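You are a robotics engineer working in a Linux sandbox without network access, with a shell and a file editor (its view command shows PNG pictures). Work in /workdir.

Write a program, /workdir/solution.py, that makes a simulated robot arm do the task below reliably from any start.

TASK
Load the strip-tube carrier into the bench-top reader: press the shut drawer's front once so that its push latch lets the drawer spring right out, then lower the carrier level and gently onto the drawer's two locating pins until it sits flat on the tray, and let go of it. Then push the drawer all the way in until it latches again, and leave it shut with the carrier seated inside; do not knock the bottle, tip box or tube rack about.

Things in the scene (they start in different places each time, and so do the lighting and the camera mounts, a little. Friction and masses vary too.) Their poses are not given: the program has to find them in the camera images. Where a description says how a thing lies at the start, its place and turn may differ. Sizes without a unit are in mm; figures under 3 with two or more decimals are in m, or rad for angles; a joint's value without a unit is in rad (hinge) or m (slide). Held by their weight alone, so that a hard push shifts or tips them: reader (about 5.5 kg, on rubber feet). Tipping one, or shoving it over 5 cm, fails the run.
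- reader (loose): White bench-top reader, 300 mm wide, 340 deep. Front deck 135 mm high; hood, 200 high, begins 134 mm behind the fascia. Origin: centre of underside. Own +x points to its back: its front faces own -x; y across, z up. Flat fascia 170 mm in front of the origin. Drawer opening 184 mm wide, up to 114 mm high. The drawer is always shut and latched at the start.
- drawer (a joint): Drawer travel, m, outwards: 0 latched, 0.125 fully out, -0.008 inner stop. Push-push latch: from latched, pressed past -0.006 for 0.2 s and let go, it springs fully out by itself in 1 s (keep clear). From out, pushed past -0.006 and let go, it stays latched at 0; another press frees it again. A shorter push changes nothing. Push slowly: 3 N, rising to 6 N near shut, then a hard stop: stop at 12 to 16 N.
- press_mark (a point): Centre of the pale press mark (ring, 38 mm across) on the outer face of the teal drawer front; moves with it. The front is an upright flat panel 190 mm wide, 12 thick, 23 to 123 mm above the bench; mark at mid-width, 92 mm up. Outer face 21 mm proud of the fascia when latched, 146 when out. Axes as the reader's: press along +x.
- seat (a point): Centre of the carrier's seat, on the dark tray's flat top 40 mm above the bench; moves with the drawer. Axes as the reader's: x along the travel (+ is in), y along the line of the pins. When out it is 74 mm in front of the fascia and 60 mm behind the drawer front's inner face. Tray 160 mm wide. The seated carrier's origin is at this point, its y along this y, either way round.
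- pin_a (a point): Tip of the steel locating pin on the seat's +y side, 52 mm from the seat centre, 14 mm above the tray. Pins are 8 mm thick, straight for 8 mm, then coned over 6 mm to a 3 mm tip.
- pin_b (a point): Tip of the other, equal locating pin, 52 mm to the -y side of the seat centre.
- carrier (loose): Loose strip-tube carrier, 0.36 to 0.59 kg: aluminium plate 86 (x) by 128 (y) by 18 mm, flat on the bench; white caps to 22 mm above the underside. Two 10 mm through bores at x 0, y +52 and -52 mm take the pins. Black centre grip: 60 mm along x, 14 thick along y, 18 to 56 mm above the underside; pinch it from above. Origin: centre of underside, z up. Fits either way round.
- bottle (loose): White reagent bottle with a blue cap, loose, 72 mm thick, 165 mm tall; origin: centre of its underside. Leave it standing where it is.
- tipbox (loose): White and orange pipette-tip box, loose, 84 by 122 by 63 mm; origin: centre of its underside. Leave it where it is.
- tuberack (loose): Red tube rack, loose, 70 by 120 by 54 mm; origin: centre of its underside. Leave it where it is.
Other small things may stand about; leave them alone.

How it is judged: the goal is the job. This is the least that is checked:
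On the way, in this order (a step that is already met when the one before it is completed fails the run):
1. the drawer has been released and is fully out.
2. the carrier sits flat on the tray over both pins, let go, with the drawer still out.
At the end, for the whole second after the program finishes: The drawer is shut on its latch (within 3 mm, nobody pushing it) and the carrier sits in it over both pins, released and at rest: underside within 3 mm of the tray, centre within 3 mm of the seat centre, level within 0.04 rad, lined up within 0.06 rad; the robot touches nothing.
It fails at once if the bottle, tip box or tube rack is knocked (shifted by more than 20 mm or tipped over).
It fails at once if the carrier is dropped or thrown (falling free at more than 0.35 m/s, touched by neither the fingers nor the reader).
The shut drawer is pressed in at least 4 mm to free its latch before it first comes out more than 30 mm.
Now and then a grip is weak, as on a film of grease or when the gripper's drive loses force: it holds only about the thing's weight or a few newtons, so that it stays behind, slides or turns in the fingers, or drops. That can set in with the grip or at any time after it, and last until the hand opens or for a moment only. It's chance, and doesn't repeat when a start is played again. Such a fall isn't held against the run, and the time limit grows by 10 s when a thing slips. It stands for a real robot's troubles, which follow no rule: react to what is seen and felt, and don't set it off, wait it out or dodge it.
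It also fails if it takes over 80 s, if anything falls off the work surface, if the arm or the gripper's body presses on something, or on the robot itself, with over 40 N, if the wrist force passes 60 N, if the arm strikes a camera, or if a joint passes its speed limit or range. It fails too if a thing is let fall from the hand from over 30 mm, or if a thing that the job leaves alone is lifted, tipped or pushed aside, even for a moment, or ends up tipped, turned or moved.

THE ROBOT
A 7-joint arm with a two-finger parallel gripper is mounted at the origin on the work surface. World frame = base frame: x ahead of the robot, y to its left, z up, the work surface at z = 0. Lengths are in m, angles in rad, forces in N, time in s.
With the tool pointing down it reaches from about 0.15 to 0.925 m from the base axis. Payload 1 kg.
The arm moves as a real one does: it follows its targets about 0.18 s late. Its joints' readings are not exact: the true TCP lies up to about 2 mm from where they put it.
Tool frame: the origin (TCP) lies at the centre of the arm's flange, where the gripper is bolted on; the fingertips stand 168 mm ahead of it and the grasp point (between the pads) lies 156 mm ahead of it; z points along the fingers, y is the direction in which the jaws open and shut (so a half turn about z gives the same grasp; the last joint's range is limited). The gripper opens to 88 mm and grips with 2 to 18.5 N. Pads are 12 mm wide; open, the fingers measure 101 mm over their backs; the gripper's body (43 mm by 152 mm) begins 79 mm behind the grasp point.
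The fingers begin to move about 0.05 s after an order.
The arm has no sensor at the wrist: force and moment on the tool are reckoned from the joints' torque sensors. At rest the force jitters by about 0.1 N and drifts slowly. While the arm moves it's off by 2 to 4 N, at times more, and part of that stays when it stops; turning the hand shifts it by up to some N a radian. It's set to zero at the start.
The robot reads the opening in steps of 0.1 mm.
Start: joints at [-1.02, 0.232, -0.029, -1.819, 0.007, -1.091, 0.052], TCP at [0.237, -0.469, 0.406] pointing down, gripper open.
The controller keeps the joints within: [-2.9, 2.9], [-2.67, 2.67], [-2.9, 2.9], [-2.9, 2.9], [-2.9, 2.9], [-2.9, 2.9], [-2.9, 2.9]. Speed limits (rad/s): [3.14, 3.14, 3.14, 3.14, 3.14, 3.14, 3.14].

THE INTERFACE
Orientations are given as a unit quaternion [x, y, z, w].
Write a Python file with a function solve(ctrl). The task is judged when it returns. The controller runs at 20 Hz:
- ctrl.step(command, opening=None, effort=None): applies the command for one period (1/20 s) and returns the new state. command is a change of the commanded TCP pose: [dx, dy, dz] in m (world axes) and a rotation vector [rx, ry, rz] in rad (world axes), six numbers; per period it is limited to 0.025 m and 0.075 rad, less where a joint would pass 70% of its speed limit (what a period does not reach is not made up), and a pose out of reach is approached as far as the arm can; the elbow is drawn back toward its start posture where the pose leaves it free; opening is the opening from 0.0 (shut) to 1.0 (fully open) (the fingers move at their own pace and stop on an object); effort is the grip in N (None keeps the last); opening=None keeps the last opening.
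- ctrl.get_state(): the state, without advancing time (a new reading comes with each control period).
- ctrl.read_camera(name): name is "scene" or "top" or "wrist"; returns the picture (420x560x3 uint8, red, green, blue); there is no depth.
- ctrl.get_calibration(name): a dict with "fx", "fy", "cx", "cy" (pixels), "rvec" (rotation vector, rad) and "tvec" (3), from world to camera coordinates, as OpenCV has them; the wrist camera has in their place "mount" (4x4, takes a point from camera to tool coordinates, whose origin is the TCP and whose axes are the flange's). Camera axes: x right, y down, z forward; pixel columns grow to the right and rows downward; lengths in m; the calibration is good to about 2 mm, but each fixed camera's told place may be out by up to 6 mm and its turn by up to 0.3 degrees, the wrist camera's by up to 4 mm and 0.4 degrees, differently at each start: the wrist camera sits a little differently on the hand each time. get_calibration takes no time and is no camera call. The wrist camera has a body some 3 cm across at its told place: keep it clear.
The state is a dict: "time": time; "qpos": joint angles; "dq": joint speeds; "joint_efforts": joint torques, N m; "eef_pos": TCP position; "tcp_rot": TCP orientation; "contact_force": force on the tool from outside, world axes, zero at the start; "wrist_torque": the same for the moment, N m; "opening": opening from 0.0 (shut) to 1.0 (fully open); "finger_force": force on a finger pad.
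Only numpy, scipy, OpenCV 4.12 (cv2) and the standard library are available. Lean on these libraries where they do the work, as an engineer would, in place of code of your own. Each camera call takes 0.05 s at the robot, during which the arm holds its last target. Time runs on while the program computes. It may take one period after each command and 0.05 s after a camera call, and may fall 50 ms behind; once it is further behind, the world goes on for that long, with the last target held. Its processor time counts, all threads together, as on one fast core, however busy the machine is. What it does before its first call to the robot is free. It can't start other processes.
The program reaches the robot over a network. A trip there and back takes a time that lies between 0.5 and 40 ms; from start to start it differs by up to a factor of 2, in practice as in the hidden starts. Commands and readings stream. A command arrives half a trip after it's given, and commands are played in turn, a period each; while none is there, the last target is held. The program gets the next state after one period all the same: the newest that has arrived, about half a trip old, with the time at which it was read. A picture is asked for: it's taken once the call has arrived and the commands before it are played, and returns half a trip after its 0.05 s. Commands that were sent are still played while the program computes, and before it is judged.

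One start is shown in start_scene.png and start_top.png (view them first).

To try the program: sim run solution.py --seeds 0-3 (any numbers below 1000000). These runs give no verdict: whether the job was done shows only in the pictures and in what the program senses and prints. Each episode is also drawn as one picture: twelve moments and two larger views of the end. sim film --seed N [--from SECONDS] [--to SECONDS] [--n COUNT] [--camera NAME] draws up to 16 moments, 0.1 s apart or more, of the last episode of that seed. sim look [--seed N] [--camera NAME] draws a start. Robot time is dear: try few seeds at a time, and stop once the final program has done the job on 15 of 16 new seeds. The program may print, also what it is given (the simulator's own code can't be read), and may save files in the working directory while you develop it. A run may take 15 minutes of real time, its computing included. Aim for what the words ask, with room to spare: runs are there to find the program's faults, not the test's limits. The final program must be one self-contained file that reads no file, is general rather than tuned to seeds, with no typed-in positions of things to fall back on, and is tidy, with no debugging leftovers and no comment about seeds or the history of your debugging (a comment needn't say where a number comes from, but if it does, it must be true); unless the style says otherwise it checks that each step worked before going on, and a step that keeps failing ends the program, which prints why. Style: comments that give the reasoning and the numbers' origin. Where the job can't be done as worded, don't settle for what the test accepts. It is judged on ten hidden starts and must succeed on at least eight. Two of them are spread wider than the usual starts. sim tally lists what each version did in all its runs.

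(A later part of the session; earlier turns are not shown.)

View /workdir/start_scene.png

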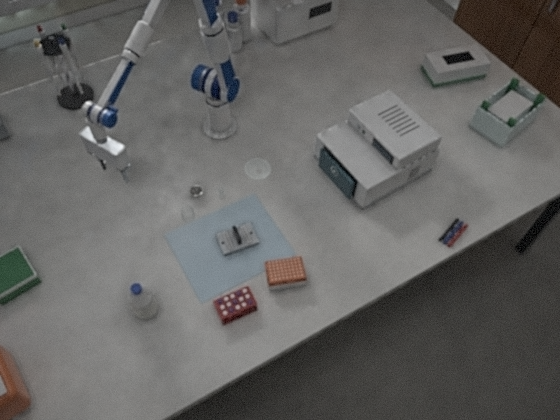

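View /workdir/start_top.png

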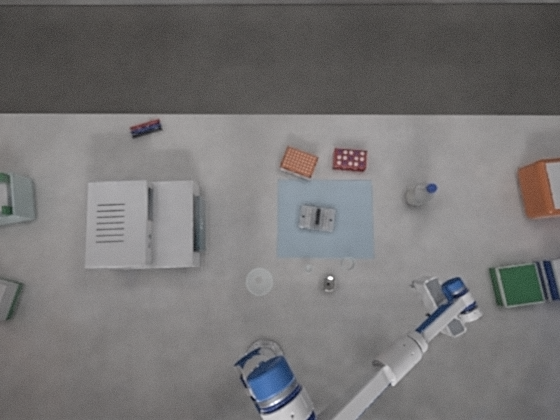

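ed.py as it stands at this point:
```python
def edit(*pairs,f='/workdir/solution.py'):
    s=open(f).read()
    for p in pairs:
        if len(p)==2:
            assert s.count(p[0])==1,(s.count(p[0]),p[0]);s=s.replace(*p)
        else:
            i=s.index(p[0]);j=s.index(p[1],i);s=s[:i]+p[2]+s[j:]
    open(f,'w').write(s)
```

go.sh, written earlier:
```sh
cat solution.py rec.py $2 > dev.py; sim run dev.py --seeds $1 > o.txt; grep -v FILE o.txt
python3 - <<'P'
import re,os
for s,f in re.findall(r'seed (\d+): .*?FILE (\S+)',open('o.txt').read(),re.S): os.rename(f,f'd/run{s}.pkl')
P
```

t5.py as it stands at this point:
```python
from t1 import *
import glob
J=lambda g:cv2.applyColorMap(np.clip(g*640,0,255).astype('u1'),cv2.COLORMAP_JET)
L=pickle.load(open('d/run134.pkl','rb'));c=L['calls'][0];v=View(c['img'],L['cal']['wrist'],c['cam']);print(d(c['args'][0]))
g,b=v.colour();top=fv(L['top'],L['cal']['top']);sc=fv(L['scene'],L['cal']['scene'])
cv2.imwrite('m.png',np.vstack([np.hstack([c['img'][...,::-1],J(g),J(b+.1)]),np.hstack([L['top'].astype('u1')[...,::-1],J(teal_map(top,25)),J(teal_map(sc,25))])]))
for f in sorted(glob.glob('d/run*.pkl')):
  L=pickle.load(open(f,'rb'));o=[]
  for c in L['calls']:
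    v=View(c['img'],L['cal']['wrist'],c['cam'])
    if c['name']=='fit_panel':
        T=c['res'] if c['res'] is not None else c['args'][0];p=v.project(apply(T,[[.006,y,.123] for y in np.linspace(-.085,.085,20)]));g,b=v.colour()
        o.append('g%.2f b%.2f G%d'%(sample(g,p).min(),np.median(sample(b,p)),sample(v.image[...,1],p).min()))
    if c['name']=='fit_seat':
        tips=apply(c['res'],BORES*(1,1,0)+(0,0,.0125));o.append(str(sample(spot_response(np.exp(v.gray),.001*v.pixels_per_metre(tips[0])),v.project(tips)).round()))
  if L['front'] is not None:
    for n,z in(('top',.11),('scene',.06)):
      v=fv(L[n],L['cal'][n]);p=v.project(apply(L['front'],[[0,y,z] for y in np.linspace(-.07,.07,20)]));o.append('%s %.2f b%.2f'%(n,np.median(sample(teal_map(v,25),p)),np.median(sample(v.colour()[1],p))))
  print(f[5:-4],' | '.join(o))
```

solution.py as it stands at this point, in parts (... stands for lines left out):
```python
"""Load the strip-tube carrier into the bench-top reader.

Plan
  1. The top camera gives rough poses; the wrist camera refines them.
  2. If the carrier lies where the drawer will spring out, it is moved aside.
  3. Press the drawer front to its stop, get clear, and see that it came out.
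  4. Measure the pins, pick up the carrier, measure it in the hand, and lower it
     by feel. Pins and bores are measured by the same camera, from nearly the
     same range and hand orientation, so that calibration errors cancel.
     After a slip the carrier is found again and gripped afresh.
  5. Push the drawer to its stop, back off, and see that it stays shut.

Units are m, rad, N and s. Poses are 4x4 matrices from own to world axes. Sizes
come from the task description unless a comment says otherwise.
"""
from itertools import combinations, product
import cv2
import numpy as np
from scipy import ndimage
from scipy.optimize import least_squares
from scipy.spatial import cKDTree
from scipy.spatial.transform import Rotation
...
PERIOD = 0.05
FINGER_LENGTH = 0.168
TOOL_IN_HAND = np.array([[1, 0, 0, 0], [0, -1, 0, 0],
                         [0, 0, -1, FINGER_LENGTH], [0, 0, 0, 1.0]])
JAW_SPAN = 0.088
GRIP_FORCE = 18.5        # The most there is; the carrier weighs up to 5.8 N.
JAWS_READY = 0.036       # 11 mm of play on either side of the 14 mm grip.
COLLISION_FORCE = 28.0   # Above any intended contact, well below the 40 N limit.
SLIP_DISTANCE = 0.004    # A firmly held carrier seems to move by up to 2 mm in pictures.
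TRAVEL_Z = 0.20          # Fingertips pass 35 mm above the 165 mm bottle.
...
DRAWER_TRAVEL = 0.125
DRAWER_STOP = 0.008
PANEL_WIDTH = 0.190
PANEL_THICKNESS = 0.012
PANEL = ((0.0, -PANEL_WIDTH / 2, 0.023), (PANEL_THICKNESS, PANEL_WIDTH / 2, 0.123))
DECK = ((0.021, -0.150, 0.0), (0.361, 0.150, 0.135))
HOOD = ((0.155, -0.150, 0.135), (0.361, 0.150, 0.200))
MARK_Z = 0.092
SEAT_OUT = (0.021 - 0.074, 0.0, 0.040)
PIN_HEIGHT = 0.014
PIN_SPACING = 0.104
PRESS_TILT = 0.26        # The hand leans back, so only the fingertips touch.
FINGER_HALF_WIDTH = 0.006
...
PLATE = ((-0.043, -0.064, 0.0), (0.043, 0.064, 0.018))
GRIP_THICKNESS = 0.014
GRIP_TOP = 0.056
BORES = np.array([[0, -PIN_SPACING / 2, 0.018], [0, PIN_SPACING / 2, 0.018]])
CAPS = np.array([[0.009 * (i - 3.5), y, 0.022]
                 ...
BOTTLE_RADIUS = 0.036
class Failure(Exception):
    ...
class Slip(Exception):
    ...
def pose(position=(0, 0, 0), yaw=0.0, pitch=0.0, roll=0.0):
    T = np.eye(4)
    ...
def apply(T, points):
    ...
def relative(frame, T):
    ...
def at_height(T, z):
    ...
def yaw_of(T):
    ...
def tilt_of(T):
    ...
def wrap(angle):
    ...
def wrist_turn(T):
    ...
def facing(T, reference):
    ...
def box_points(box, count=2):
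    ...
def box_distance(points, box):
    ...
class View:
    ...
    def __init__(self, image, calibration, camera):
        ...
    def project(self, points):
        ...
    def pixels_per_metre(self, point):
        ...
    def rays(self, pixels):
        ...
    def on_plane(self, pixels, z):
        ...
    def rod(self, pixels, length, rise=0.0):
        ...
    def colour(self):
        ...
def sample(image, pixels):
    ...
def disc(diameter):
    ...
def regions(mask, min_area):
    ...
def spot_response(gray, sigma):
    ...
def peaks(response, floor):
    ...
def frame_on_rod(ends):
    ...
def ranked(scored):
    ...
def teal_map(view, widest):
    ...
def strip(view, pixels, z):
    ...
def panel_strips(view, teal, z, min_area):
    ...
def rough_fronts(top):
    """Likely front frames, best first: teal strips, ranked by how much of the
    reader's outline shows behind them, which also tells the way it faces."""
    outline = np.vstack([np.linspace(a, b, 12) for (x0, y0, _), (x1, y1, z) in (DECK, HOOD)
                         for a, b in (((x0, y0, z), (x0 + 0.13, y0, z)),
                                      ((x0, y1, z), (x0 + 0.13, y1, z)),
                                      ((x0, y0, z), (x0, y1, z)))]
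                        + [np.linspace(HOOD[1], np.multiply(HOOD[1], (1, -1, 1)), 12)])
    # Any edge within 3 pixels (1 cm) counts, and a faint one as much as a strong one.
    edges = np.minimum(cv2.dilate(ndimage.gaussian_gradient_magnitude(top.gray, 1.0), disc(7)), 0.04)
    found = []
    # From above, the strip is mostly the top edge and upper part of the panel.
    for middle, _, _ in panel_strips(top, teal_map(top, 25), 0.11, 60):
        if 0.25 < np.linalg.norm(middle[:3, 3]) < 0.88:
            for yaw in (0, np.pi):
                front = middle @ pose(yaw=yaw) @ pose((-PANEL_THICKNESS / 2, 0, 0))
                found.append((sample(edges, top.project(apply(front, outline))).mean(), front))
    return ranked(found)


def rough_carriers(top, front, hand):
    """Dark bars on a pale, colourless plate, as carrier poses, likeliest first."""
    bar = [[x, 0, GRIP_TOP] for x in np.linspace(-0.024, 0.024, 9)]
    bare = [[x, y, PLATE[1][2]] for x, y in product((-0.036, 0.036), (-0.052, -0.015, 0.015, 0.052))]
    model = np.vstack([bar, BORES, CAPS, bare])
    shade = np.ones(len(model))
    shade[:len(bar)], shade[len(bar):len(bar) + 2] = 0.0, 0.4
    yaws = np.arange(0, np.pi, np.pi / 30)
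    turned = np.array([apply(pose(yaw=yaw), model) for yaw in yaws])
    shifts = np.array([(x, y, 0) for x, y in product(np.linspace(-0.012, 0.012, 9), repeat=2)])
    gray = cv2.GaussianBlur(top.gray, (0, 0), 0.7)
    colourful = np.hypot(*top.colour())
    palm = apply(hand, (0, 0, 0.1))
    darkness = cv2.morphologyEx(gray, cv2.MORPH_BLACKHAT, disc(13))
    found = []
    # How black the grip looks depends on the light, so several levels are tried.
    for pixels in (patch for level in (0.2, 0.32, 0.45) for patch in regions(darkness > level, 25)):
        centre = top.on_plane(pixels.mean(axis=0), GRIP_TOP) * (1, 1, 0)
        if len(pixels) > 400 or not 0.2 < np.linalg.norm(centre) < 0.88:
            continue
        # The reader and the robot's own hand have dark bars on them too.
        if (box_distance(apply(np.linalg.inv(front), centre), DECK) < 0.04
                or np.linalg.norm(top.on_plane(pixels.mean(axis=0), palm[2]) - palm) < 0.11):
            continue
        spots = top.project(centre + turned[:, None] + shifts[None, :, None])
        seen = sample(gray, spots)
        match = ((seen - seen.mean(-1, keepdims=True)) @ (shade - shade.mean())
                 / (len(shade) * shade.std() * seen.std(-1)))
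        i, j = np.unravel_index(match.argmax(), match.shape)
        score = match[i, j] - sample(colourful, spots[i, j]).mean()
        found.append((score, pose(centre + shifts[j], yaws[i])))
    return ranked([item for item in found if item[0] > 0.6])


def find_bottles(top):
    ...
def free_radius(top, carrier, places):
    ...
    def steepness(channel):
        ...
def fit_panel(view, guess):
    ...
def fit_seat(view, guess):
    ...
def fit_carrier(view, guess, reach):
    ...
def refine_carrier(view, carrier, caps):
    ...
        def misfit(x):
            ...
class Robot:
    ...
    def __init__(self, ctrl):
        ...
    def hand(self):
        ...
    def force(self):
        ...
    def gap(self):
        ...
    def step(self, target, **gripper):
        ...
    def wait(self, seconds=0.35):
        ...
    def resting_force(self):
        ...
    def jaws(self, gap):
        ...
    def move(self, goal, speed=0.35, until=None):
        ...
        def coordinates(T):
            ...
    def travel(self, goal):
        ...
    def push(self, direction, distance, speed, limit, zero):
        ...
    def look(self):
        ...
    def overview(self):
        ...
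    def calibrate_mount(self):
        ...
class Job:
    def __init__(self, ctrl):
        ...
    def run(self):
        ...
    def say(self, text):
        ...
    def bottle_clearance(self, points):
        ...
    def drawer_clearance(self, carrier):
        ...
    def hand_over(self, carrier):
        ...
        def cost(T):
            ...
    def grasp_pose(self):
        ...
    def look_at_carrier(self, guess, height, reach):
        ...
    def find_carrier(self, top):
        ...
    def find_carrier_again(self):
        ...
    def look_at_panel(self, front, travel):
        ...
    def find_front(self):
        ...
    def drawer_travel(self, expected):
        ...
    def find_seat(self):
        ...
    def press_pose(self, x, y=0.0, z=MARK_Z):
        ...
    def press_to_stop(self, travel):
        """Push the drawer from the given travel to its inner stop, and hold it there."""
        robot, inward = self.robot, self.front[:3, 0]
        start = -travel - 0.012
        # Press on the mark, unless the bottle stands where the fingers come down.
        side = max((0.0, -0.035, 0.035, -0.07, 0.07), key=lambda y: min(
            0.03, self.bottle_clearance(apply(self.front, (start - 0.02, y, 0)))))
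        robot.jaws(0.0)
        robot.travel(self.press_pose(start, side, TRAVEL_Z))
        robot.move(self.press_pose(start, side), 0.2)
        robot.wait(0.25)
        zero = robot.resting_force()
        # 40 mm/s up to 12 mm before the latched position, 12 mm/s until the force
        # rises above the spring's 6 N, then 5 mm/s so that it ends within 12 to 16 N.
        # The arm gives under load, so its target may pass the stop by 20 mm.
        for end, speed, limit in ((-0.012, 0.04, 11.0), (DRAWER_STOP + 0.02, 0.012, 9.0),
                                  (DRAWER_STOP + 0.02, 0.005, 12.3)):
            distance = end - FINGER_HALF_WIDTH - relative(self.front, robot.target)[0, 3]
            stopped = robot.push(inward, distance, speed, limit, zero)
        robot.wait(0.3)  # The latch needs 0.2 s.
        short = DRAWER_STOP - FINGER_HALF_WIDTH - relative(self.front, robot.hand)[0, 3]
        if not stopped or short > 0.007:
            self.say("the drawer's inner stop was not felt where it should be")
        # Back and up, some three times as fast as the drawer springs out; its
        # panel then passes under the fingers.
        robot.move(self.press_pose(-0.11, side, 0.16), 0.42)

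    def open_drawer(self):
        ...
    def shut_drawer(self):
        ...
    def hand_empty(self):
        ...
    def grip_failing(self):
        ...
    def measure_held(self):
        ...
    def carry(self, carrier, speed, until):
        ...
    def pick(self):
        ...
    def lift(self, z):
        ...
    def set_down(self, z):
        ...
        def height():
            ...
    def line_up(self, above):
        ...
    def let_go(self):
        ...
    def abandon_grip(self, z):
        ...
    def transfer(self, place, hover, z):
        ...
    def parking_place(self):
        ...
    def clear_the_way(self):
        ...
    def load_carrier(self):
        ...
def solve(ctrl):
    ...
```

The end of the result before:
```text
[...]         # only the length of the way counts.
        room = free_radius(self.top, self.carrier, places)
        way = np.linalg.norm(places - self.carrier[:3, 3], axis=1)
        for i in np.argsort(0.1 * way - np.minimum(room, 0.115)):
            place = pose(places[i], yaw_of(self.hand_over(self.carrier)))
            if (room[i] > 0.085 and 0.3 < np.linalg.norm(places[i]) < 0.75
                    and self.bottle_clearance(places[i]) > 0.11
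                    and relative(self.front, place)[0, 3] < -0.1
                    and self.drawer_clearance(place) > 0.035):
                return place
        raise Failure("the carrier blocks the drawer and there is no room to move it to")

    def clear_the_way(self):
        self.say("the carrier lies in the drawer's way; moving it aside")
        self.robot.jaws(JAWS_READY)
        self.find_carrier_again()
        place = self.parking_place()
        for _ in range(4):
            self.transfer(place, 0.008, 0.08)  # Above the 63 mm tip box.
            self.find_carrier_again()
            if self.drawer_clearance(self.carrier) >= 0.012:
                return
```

```bash
cd /workdir; python3 - <<'E'
from ed import edit
edit(('''    edges = np.minimum(cv2.dilate(ndimage.gaussian_gradient_magnitude(top.gray, 1.0), disc(7)), 0.04)
''','''    edges = ndimage.gaussian_gradient_magnitude(top.gray, 1.0)
    edges = np.minimum(cv2.dilate(edges, disc(7)), 0.04)
'''),
('''    bare = [[x, y, PLATE[1][2]] for x, y''','''    bare = [[x, y, PLATE[1][2]]
            for x, y'''),
('''    outline = np.vstack([np.linspace''','''    # The top edges of deck and hood: their fronts, 130 mm of each side, the hood's back.
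    outline = np.vstack([np.linspace'''),
('Pins and bores are measured','Pins and carrier are measured'),
('so that calibration errors cancel','so that calibration errors largely cancel'),
('''# Back and up, some three times as fast as the drawer springs out; its
        # panel then passes under the fingers.''','''# Back and up, faster than the drawer springs out (125 mm in 1 s); its
        # panel then passes under the fingers.'''))
import pickle,glob,numpy as np
print(np.max([np.abs(s[0]['qpos']) for f in glob.glob('d/run*.pkl') for s in pickle.load(open(f,'rb'))['steps']],0))
for n in (10,11,116,107,103,131,122,125,134,129):
    L=pickle.load(open(f'd/run{n}.pkl','rb'));F=np.array([-s[0]['contact_force']@L['front'][:3,0] for s in L['steps']]);h=len(F)*2//3
    print(n,[round(float(F[i]-np.mean(F[i+12:i+20])),1) for i in (F[:h].argmax(),h+F[h:].argmax())],end=' ')
E
echo; sim run solution.py --seeds 2000-2007
```

```text
[1.0195781  0.7324296  0.51354498 2.28926391 0.4842793  1.19870028
 2.51505688]
10 [11.8, 12.7] 11 [13.5, 13.3] 116 [12.3, 13.2] 107 [12.3, 12.7] 103 [12.2, 14.3] 131 [11.8, 14.3] 122 [13.1, 12.1] 125 [13.7, 13.0] 134 [14.0, 11.7] 129 [12.9, 12.8] 
seed 2000: ran (50.87 s, 0.68 s of it while the program computed)
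  peaks (forces smoothed over 0.04 s; joint_speed as a share of its limit): {'wrist_N': 17.18, 'joint_speed': 0.48}
  printed:
     16.2 s  pressed: the drawer is 124.7 mm out
     22.7 s  gripping afresh: the grip gave way
     25.5 s  carrier: 467.8 mm off the seat, -37.5 mm high, tilted 0.013, turned -0.236
     39.6 s  carrier: 0.7 mm off the seat, 2.8 mm high, tilted 0.009, turned 0.005
     49.6 s  pushed in: the drawer is -0.3 mm out
     49.6 s  done: the carrier is seated and the drawer is latched
seed 2001: ran (48.18 s, 0.42 s of it while the program computed)
  peaks (forces smoothed over 0.04 s; joint_speed as a share of its limit): {'wrist_N': 16.06, 'joint_speed': 0.4}
  printed:
     16.9 s  pressed: the drawer is 125.3 mm out
     35.5 s  carrier: 0.6 mm off the seat, 1.8 mm high, tilted 0.008, turned -0.010
     46.9 s  pushed in: the drawer is -0.6 mm out
     46.9 s  done: the carrier is seated and the drawer is latched
seed 2002: ran (43.11 s, 0.58 s of it while the program computed)
  peaks (forces smoothed over 0.04 s; joint_speed as a share of its limit): {'wrist_N': 14.21, 'joint_speed': 0.45}
  printed:
     14.8 s  pressed: the drawer is 125.3 mm out
     31.8 s  carrier: 0.2 mm off the seat, 1.8 mm high, tilted 0.011, turned -0.002
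     41.8 s  pushed in: the drawer is -0.7 mm out
     41.8 s  done: the carrier is seated and the drawer is latched
seed 2003: ran (46.98 s, 0.75 s of it while the program computed)
  peaks (forces smoothed over 0.04 s; joint_speed as a share of its limit): {'wrist_N': 13.72, 'joint_speed': 0.44}
  printed:
     16.0 s  pressed: the drawer is 125.9 mm out
     35.3 s  carrier: 1.1 mm off the seat, 2.9 mm high, tilted 0.013, turned -0.005
     45.7 s  pushed in: the drawer is 0.0 mm out
     45.7 s  done: the carrier is seated and the drawer is latched
seed 2004: ran (44.37 s, 0.36 s of it while the program computed)
  peaks (forces smoothed over 0.04 s; joint_speed as a share of its limit): {'wrist_N': 13.17, 'joint_speed': 0.34}
  printed:
     15.1 s  pressed: the drawer is 124.9 mm out
     32.5 s  carrier: 1.4 mm off the seat, 2.8 mm high, tilted 0.001, turned -0.000
     43.1 s  pushed in: the drawer is 0.2 mm out
     43.1 s  done: the carrier is seated and the drawer is latched
seed 2005: ran (44.11 s, 0.58 s of it while the program computed)
  peaks (forces smoothed over 0.04 s; joint_speed as a share of its limit): {'wrist_N': 13.57, 'joint_speed': 0.29}
  printed:
     15.0 s  pressed: the drawer is 126.1 mm out
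     32.1 s  carrier: 1.0 mm off the seat, 2.8 mm high, tilted 0.021, turned -0.013
     42.8 s  pushed in: the drawer is -0.3 mm out
     42.8 s  done: the carrier is seated and the drawer is latched
seed 2006: ran (43.62 s, 0.6 s of it while the program computed)
  peaks (forces smoothed over 0.04 s; joint_speed as a share of its limit): {'wrist_N': 16.99, 'joint_speed': 0.54}
  printed:
     15.0 s  pressed: the drawer is 125.2 mm out
     31.9 s  carrier: 0.8 mm off the seat, 2.5 mm high, tilted 0.011, turned -0.006
     42.3 s  pushed in: the drawer is -0.4 mm out
     42.3 s  done: the carrier is seated and the drawer is latched
seed 2007: ran (44.22 s, 0.57 s of it while the program computed)
  peaks (forces smoothed over 0.04 s; joint_speed as a share of its limit): {'wrist_N': 13.16, 'joint_speed': 0.44}
  printed:
     14.8 s  pressed: the drawer is 125.9 mm out
     32.2 s  carrier: 0.4 mm off the seat, 2.1 mm high, tilted 0.011, turned -0.005
     42.9 s  pushed in: the drawer is -0.0 mm out
     42.9 s  done: the carrier is seated and the drawer is latched
seed 2000 drawn, picture: /workdir/pics/film_43_2000.png
seed 2001 drawn, picture: /workdir/pics/film_43_2001.png
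seed 2002 drawn, picture: /workdir/pics/film_43_2002.png
seed 2003 drawn, picture: /workdir/pics/film_43_2003.png
seed 2004 drawn, picture: /workdir/pics/film_43_2004.png
seed 2005 drawn, picture: /workdir/pics/film_43_2005.png
seed 2006 drawn, picture: /workdir/pics/film_43_2006.png
seed 2007 drawn, picture: /workdir/pics/film_43_2007.png
8 run
```

```bash
cd /workdir; sim run solution.py --seeds 2008-2015; sim tally | tail -5; sim film --seed 2002 --from 26 --to 42 --n 16 --camera wrist
```

View /workdir/pics/film_43_2000.png

```text
seed 2008: ran (46.75 s, 0.48 s of it while the program computed)
  peaks (forces smoothed over 0.04 s; joint_speed as a share of its limit): {'wrist_N': 18.44, 'joint_speed': 0.48}
  printed:
     16.4 s  pressed: the drawer is 125.0 mm out
     35.5 s  carrier: 0.9 mm off the seat, 3.0 mm high, tilted 0.036, turned -0.007
     45.5 s  pushed in: the drawer is -0.0 mm out
     45.5 s  done: the carrier is seated and the drawer is latched
seed 2009: ran (47.55 s, 0.58 s of it while the program computed)
  peaks (forces smoothed over 0.04 s; joint_speed as a share of its limit): {'wrist_N': 17.61, 'joint_speed': 0.44}
  printed:
     17.1 s  pressed: the drawer is 125.9 mm out
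     36.3 s  carrier: 0.6 mm off the seat, 2.6 mm high, tilted 0.014, turned -0.000
     46.2 s  pushed in: the drawer is -0.1 mm out
     46.2 s  done: the carrier is seated and the drawer is latched
seed 2010: ran (43.77 s, 0.39 s of it while the program computed)
  peaks (forces smoothed over 0.04 s; joint_speed as a share of its limit): {'wrist_N': 12.59, 'joint_speed': 0.54}
  printed:
     14.7 s  pressed: the drawer is 125.3 mm out
     32.4 s  carrier: 1.6 mm off the seat, 3.1 mm high, tilted 0.031, turned -0.009
     42.5 s  pushed in: the drawer is -0.1 mm out
     42.5 s  done: the carrier is seated and the drawer is latched
seed 2011: ran (45.04 s, 0.7 s of it while the program computed)
  peaks (forces smoothed over 0.04 s; joint_speed as a share of its limit): {'wrist_N': 15.83, 'joint_speed': 0.53}
  printed:
     15.6 s  pressed: the drawer is 124.6 mm out
     33.8 s  carrier: 1.1 mm off the seat, 1.8 mm high, tilted 0.029, turned 0.008
     43.7 s  pushed in: the drawer is -0.6 mm out
     43.7 s  done: the carrier is seated and the drawer is latched
seed 2012: ran (44.63 s, 0.65 s of it while the program computed)
  peaks (forces smoothed over 0.04 s; joint_speed as a share of its limit): {'wrist_N': 16.42, 'joint_speed': 0.45}
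  printed:
     15.8 s  pressed: the drawer is 125.4 mm out
     33.1 s  carrier: 1.4 mm off the seat, 2.3 mm high, tilted 0.027, turned 0.004
     43.3 s  pushed in: the drawer is -0.5 mm out
     43.3 s  done: the carrier is seated and the drawer is latched
seed 2013: ran (46.56 s, 0.71 s of it while the program computed)
  peaks (forces smoothed over 0.04 s; joint_speed as a share of its limit): {'wrist_N': 16.76, 'joint_speed': 0.43}
  printed:
     17.1 s  pressed: the drawer is 125.7 mm out
     35.4 s  carrier: 0.7 mm off the seat, 2.3 mm high, tilted 0.030, turned -0.005
     45.3 s  pushed in: the drawer is -0.3 mm out
     45.3 s  done: the carrier is seated and the drawer is latched
seed 2014: ran (43.07 s, 0.7 s of it while the program computed)
  peaks (forces smoothed over 0.04 s; joint_speed as a share of its limit): {'wrist_N': 14.04, 'joint_speed': 0.38}
  printed:
     14.7 s  pressed: the drawer is 125.7 mm out
     31.5 s  carrier: 0.7 mm off the seat, 2.7 mm high, tilted 0.025, turned -0.007
     41.8 s  pushed in: the drawer is -0.5 mm out
     41.8 s  done: the carrier is seated and the drawer is latched
seed 2015: ran (47.72 s, 0.83 s of it while the program computed)
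  peaks (forces smoothed over 0.04 s; joint_speed as a share of its limit): {'wrist_N': 13.01, 'joint_speed': 0.37}
  printed:
     16.6 s  pressed: the drawer is 125.8 mm out
     36.0 s  carrier: 1.2 mm off the seat, 1.8 mm high, tilted 0.021, turned 0.003
     46.4 s  pushed in: the drawer is -0.0 mm out
     46.4 s  done: the carrier is seated and the drawer is latched
seed 2008 drawn, picture: /workdir/pics/film_51_2008.png
seed 2009 drawn, picture: /workdir/pics/film_51_2009.png
seed 2010 drawn, picture: /workdir/pics/film_51_2010.png
seed 2011 drawn, picture: /workdir/pics/film_51_2011.png
seed 2012 drawn, picture: /workdir/pics/film_51_2012.png
seed 2013 drawn, picture: /workdir/pics/film_51_2013.png
seed 2014 drawn, picture: /workdir/pics/film_51_2014.png
seed 2015 drawn, picture: /workdir/pics/film_51_2015.png
8 run
version 6, dev.py: 2 runs, on seeds 10-11; peak wrist force 17 N, highest fall 0 mm, largest shift of a thing to be left alone 0 mm
version 7, dev.py: 6 runs, on seeds 103,107,116,122,131,134; peak wrist force 17 N, highest fall 0 mm, largest shift of a thing to be left alone 0 mm
version 8, dev.py: 1 runs, on seeds 125; peak wrist force 18 N, highest fall 0 mm, largest shift of a thing to be left alone 0 mm
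version 9, dev.py: 2 runs, on seeds 129,134; peak wrist force 13 N, highest fall 0 mm, largest shift of a thing to be left alone 0 mm
version 10, solution.py as it stands: 16 runs, on seeds 2000-2015; peak wrist force 18 N, highest fall 0 mm, largest shift of a thing to be left alone 0 mm
picture: /workdir/pics/part_0_2002.png
```

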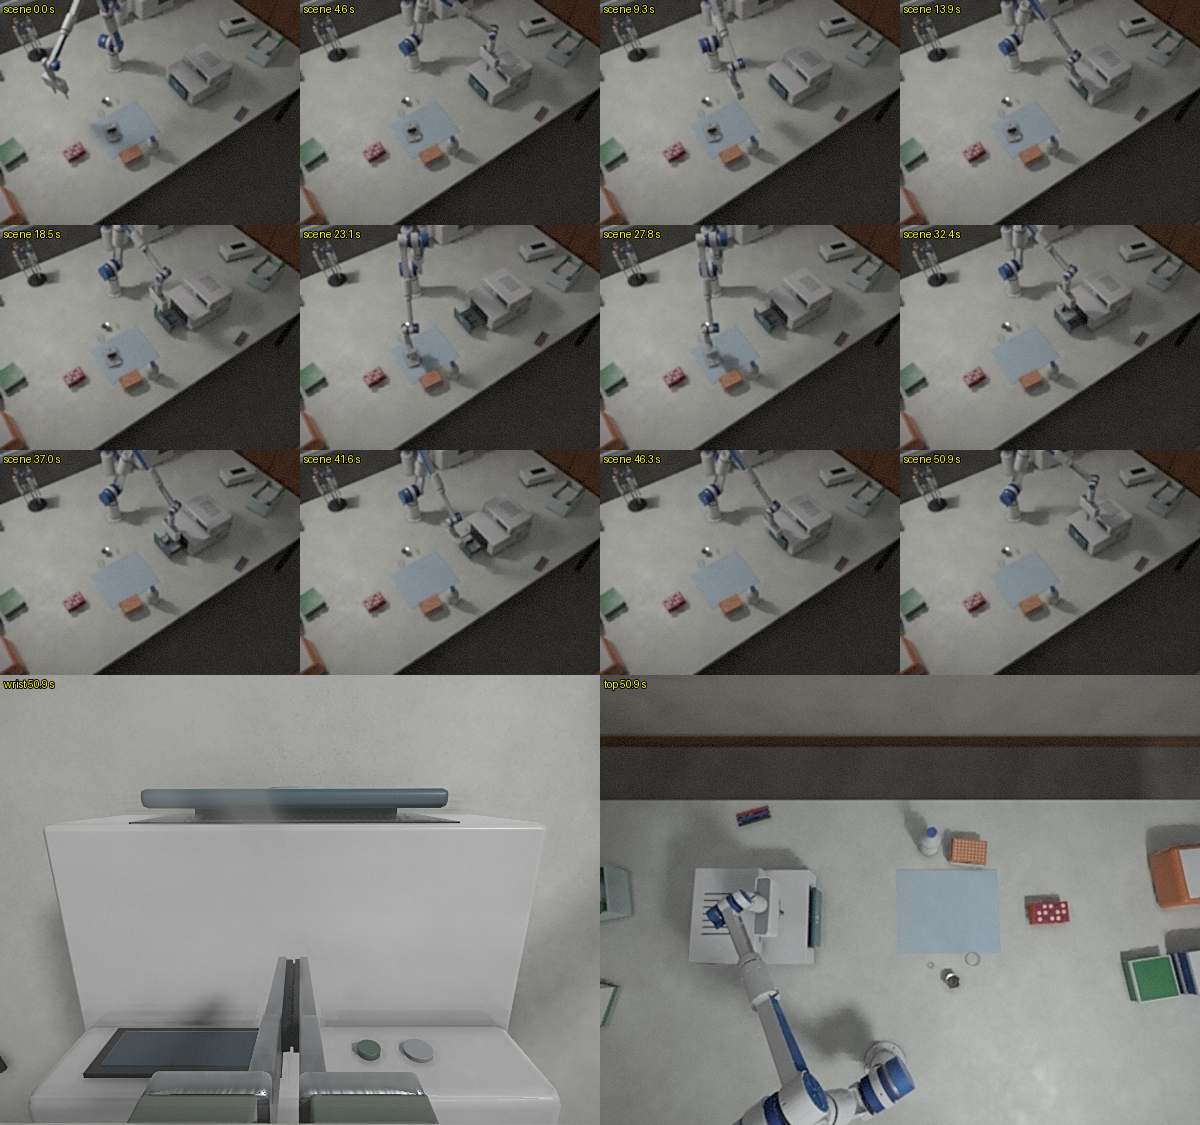

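```bash
cd /workdir; python3 -c "
import cv2,glob,numpy as np
im=[cv2.resize(cv2.imread(glob.glob(f'pics/film_*_{s}.png')[0])[675:],(640,240),interpolation=cv2.INTER_AREA) for s in range(2000,2016)];im+=[im[0]*0]*2
cv2.imwrite('pics/ends.png',np.vstack([np.hstack(im[r*3:r*3+3]) for r in range(6)]))"; mkdir -p dev; mv a1.py an.py dev.py ed.py go.sh inj.py ortho.py p0.py p1.py rec.py t?.py *.txt m.png f.png d dev/; rm -rf __pycache__; ls
```

View /workdir/pics/part_0_2002.png

View /workdir/pics/ends.png

```text
dev
pics
solution.py
start_scene.png
start_top.png
```

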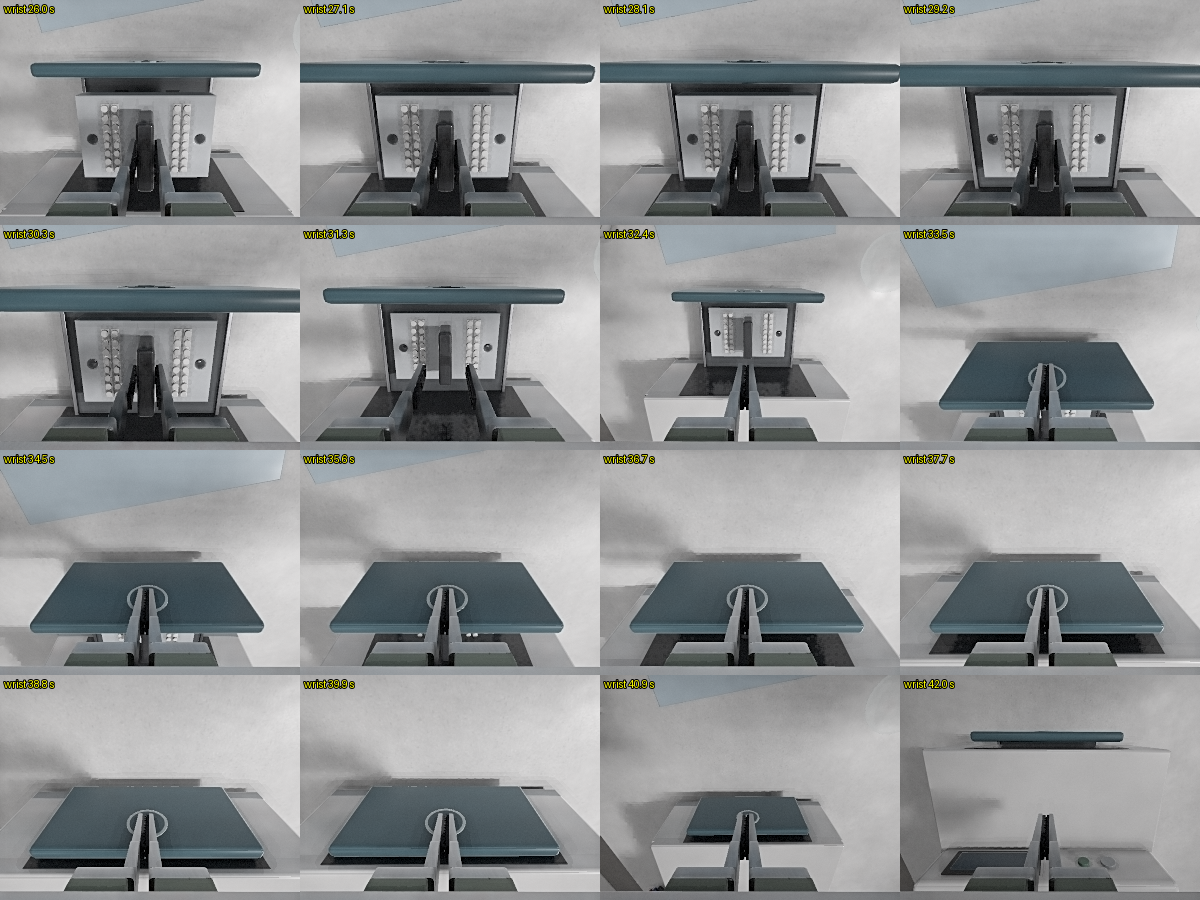

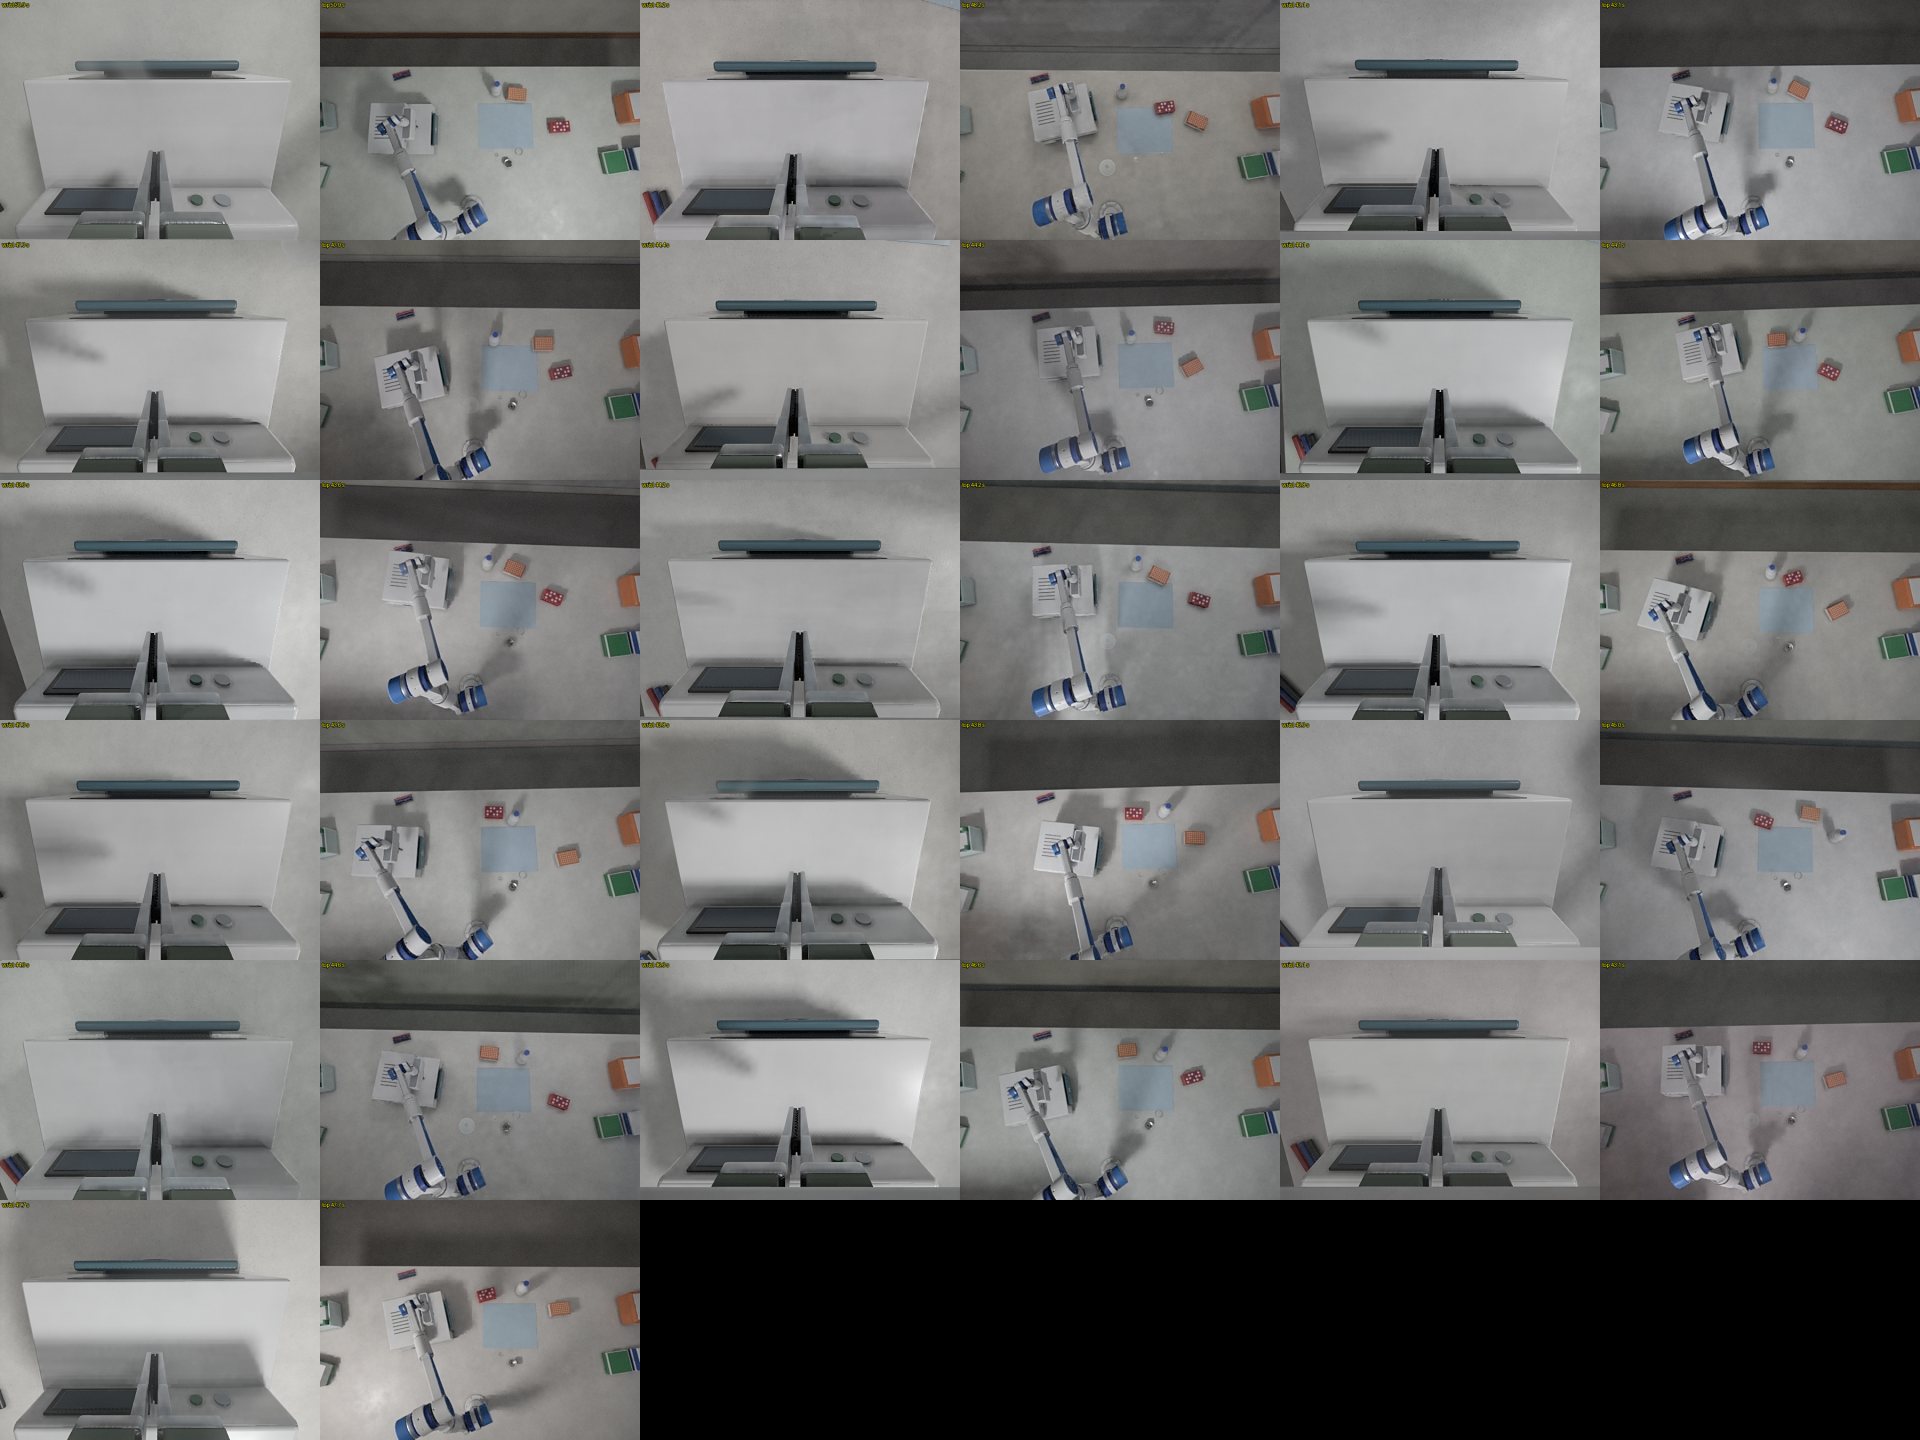

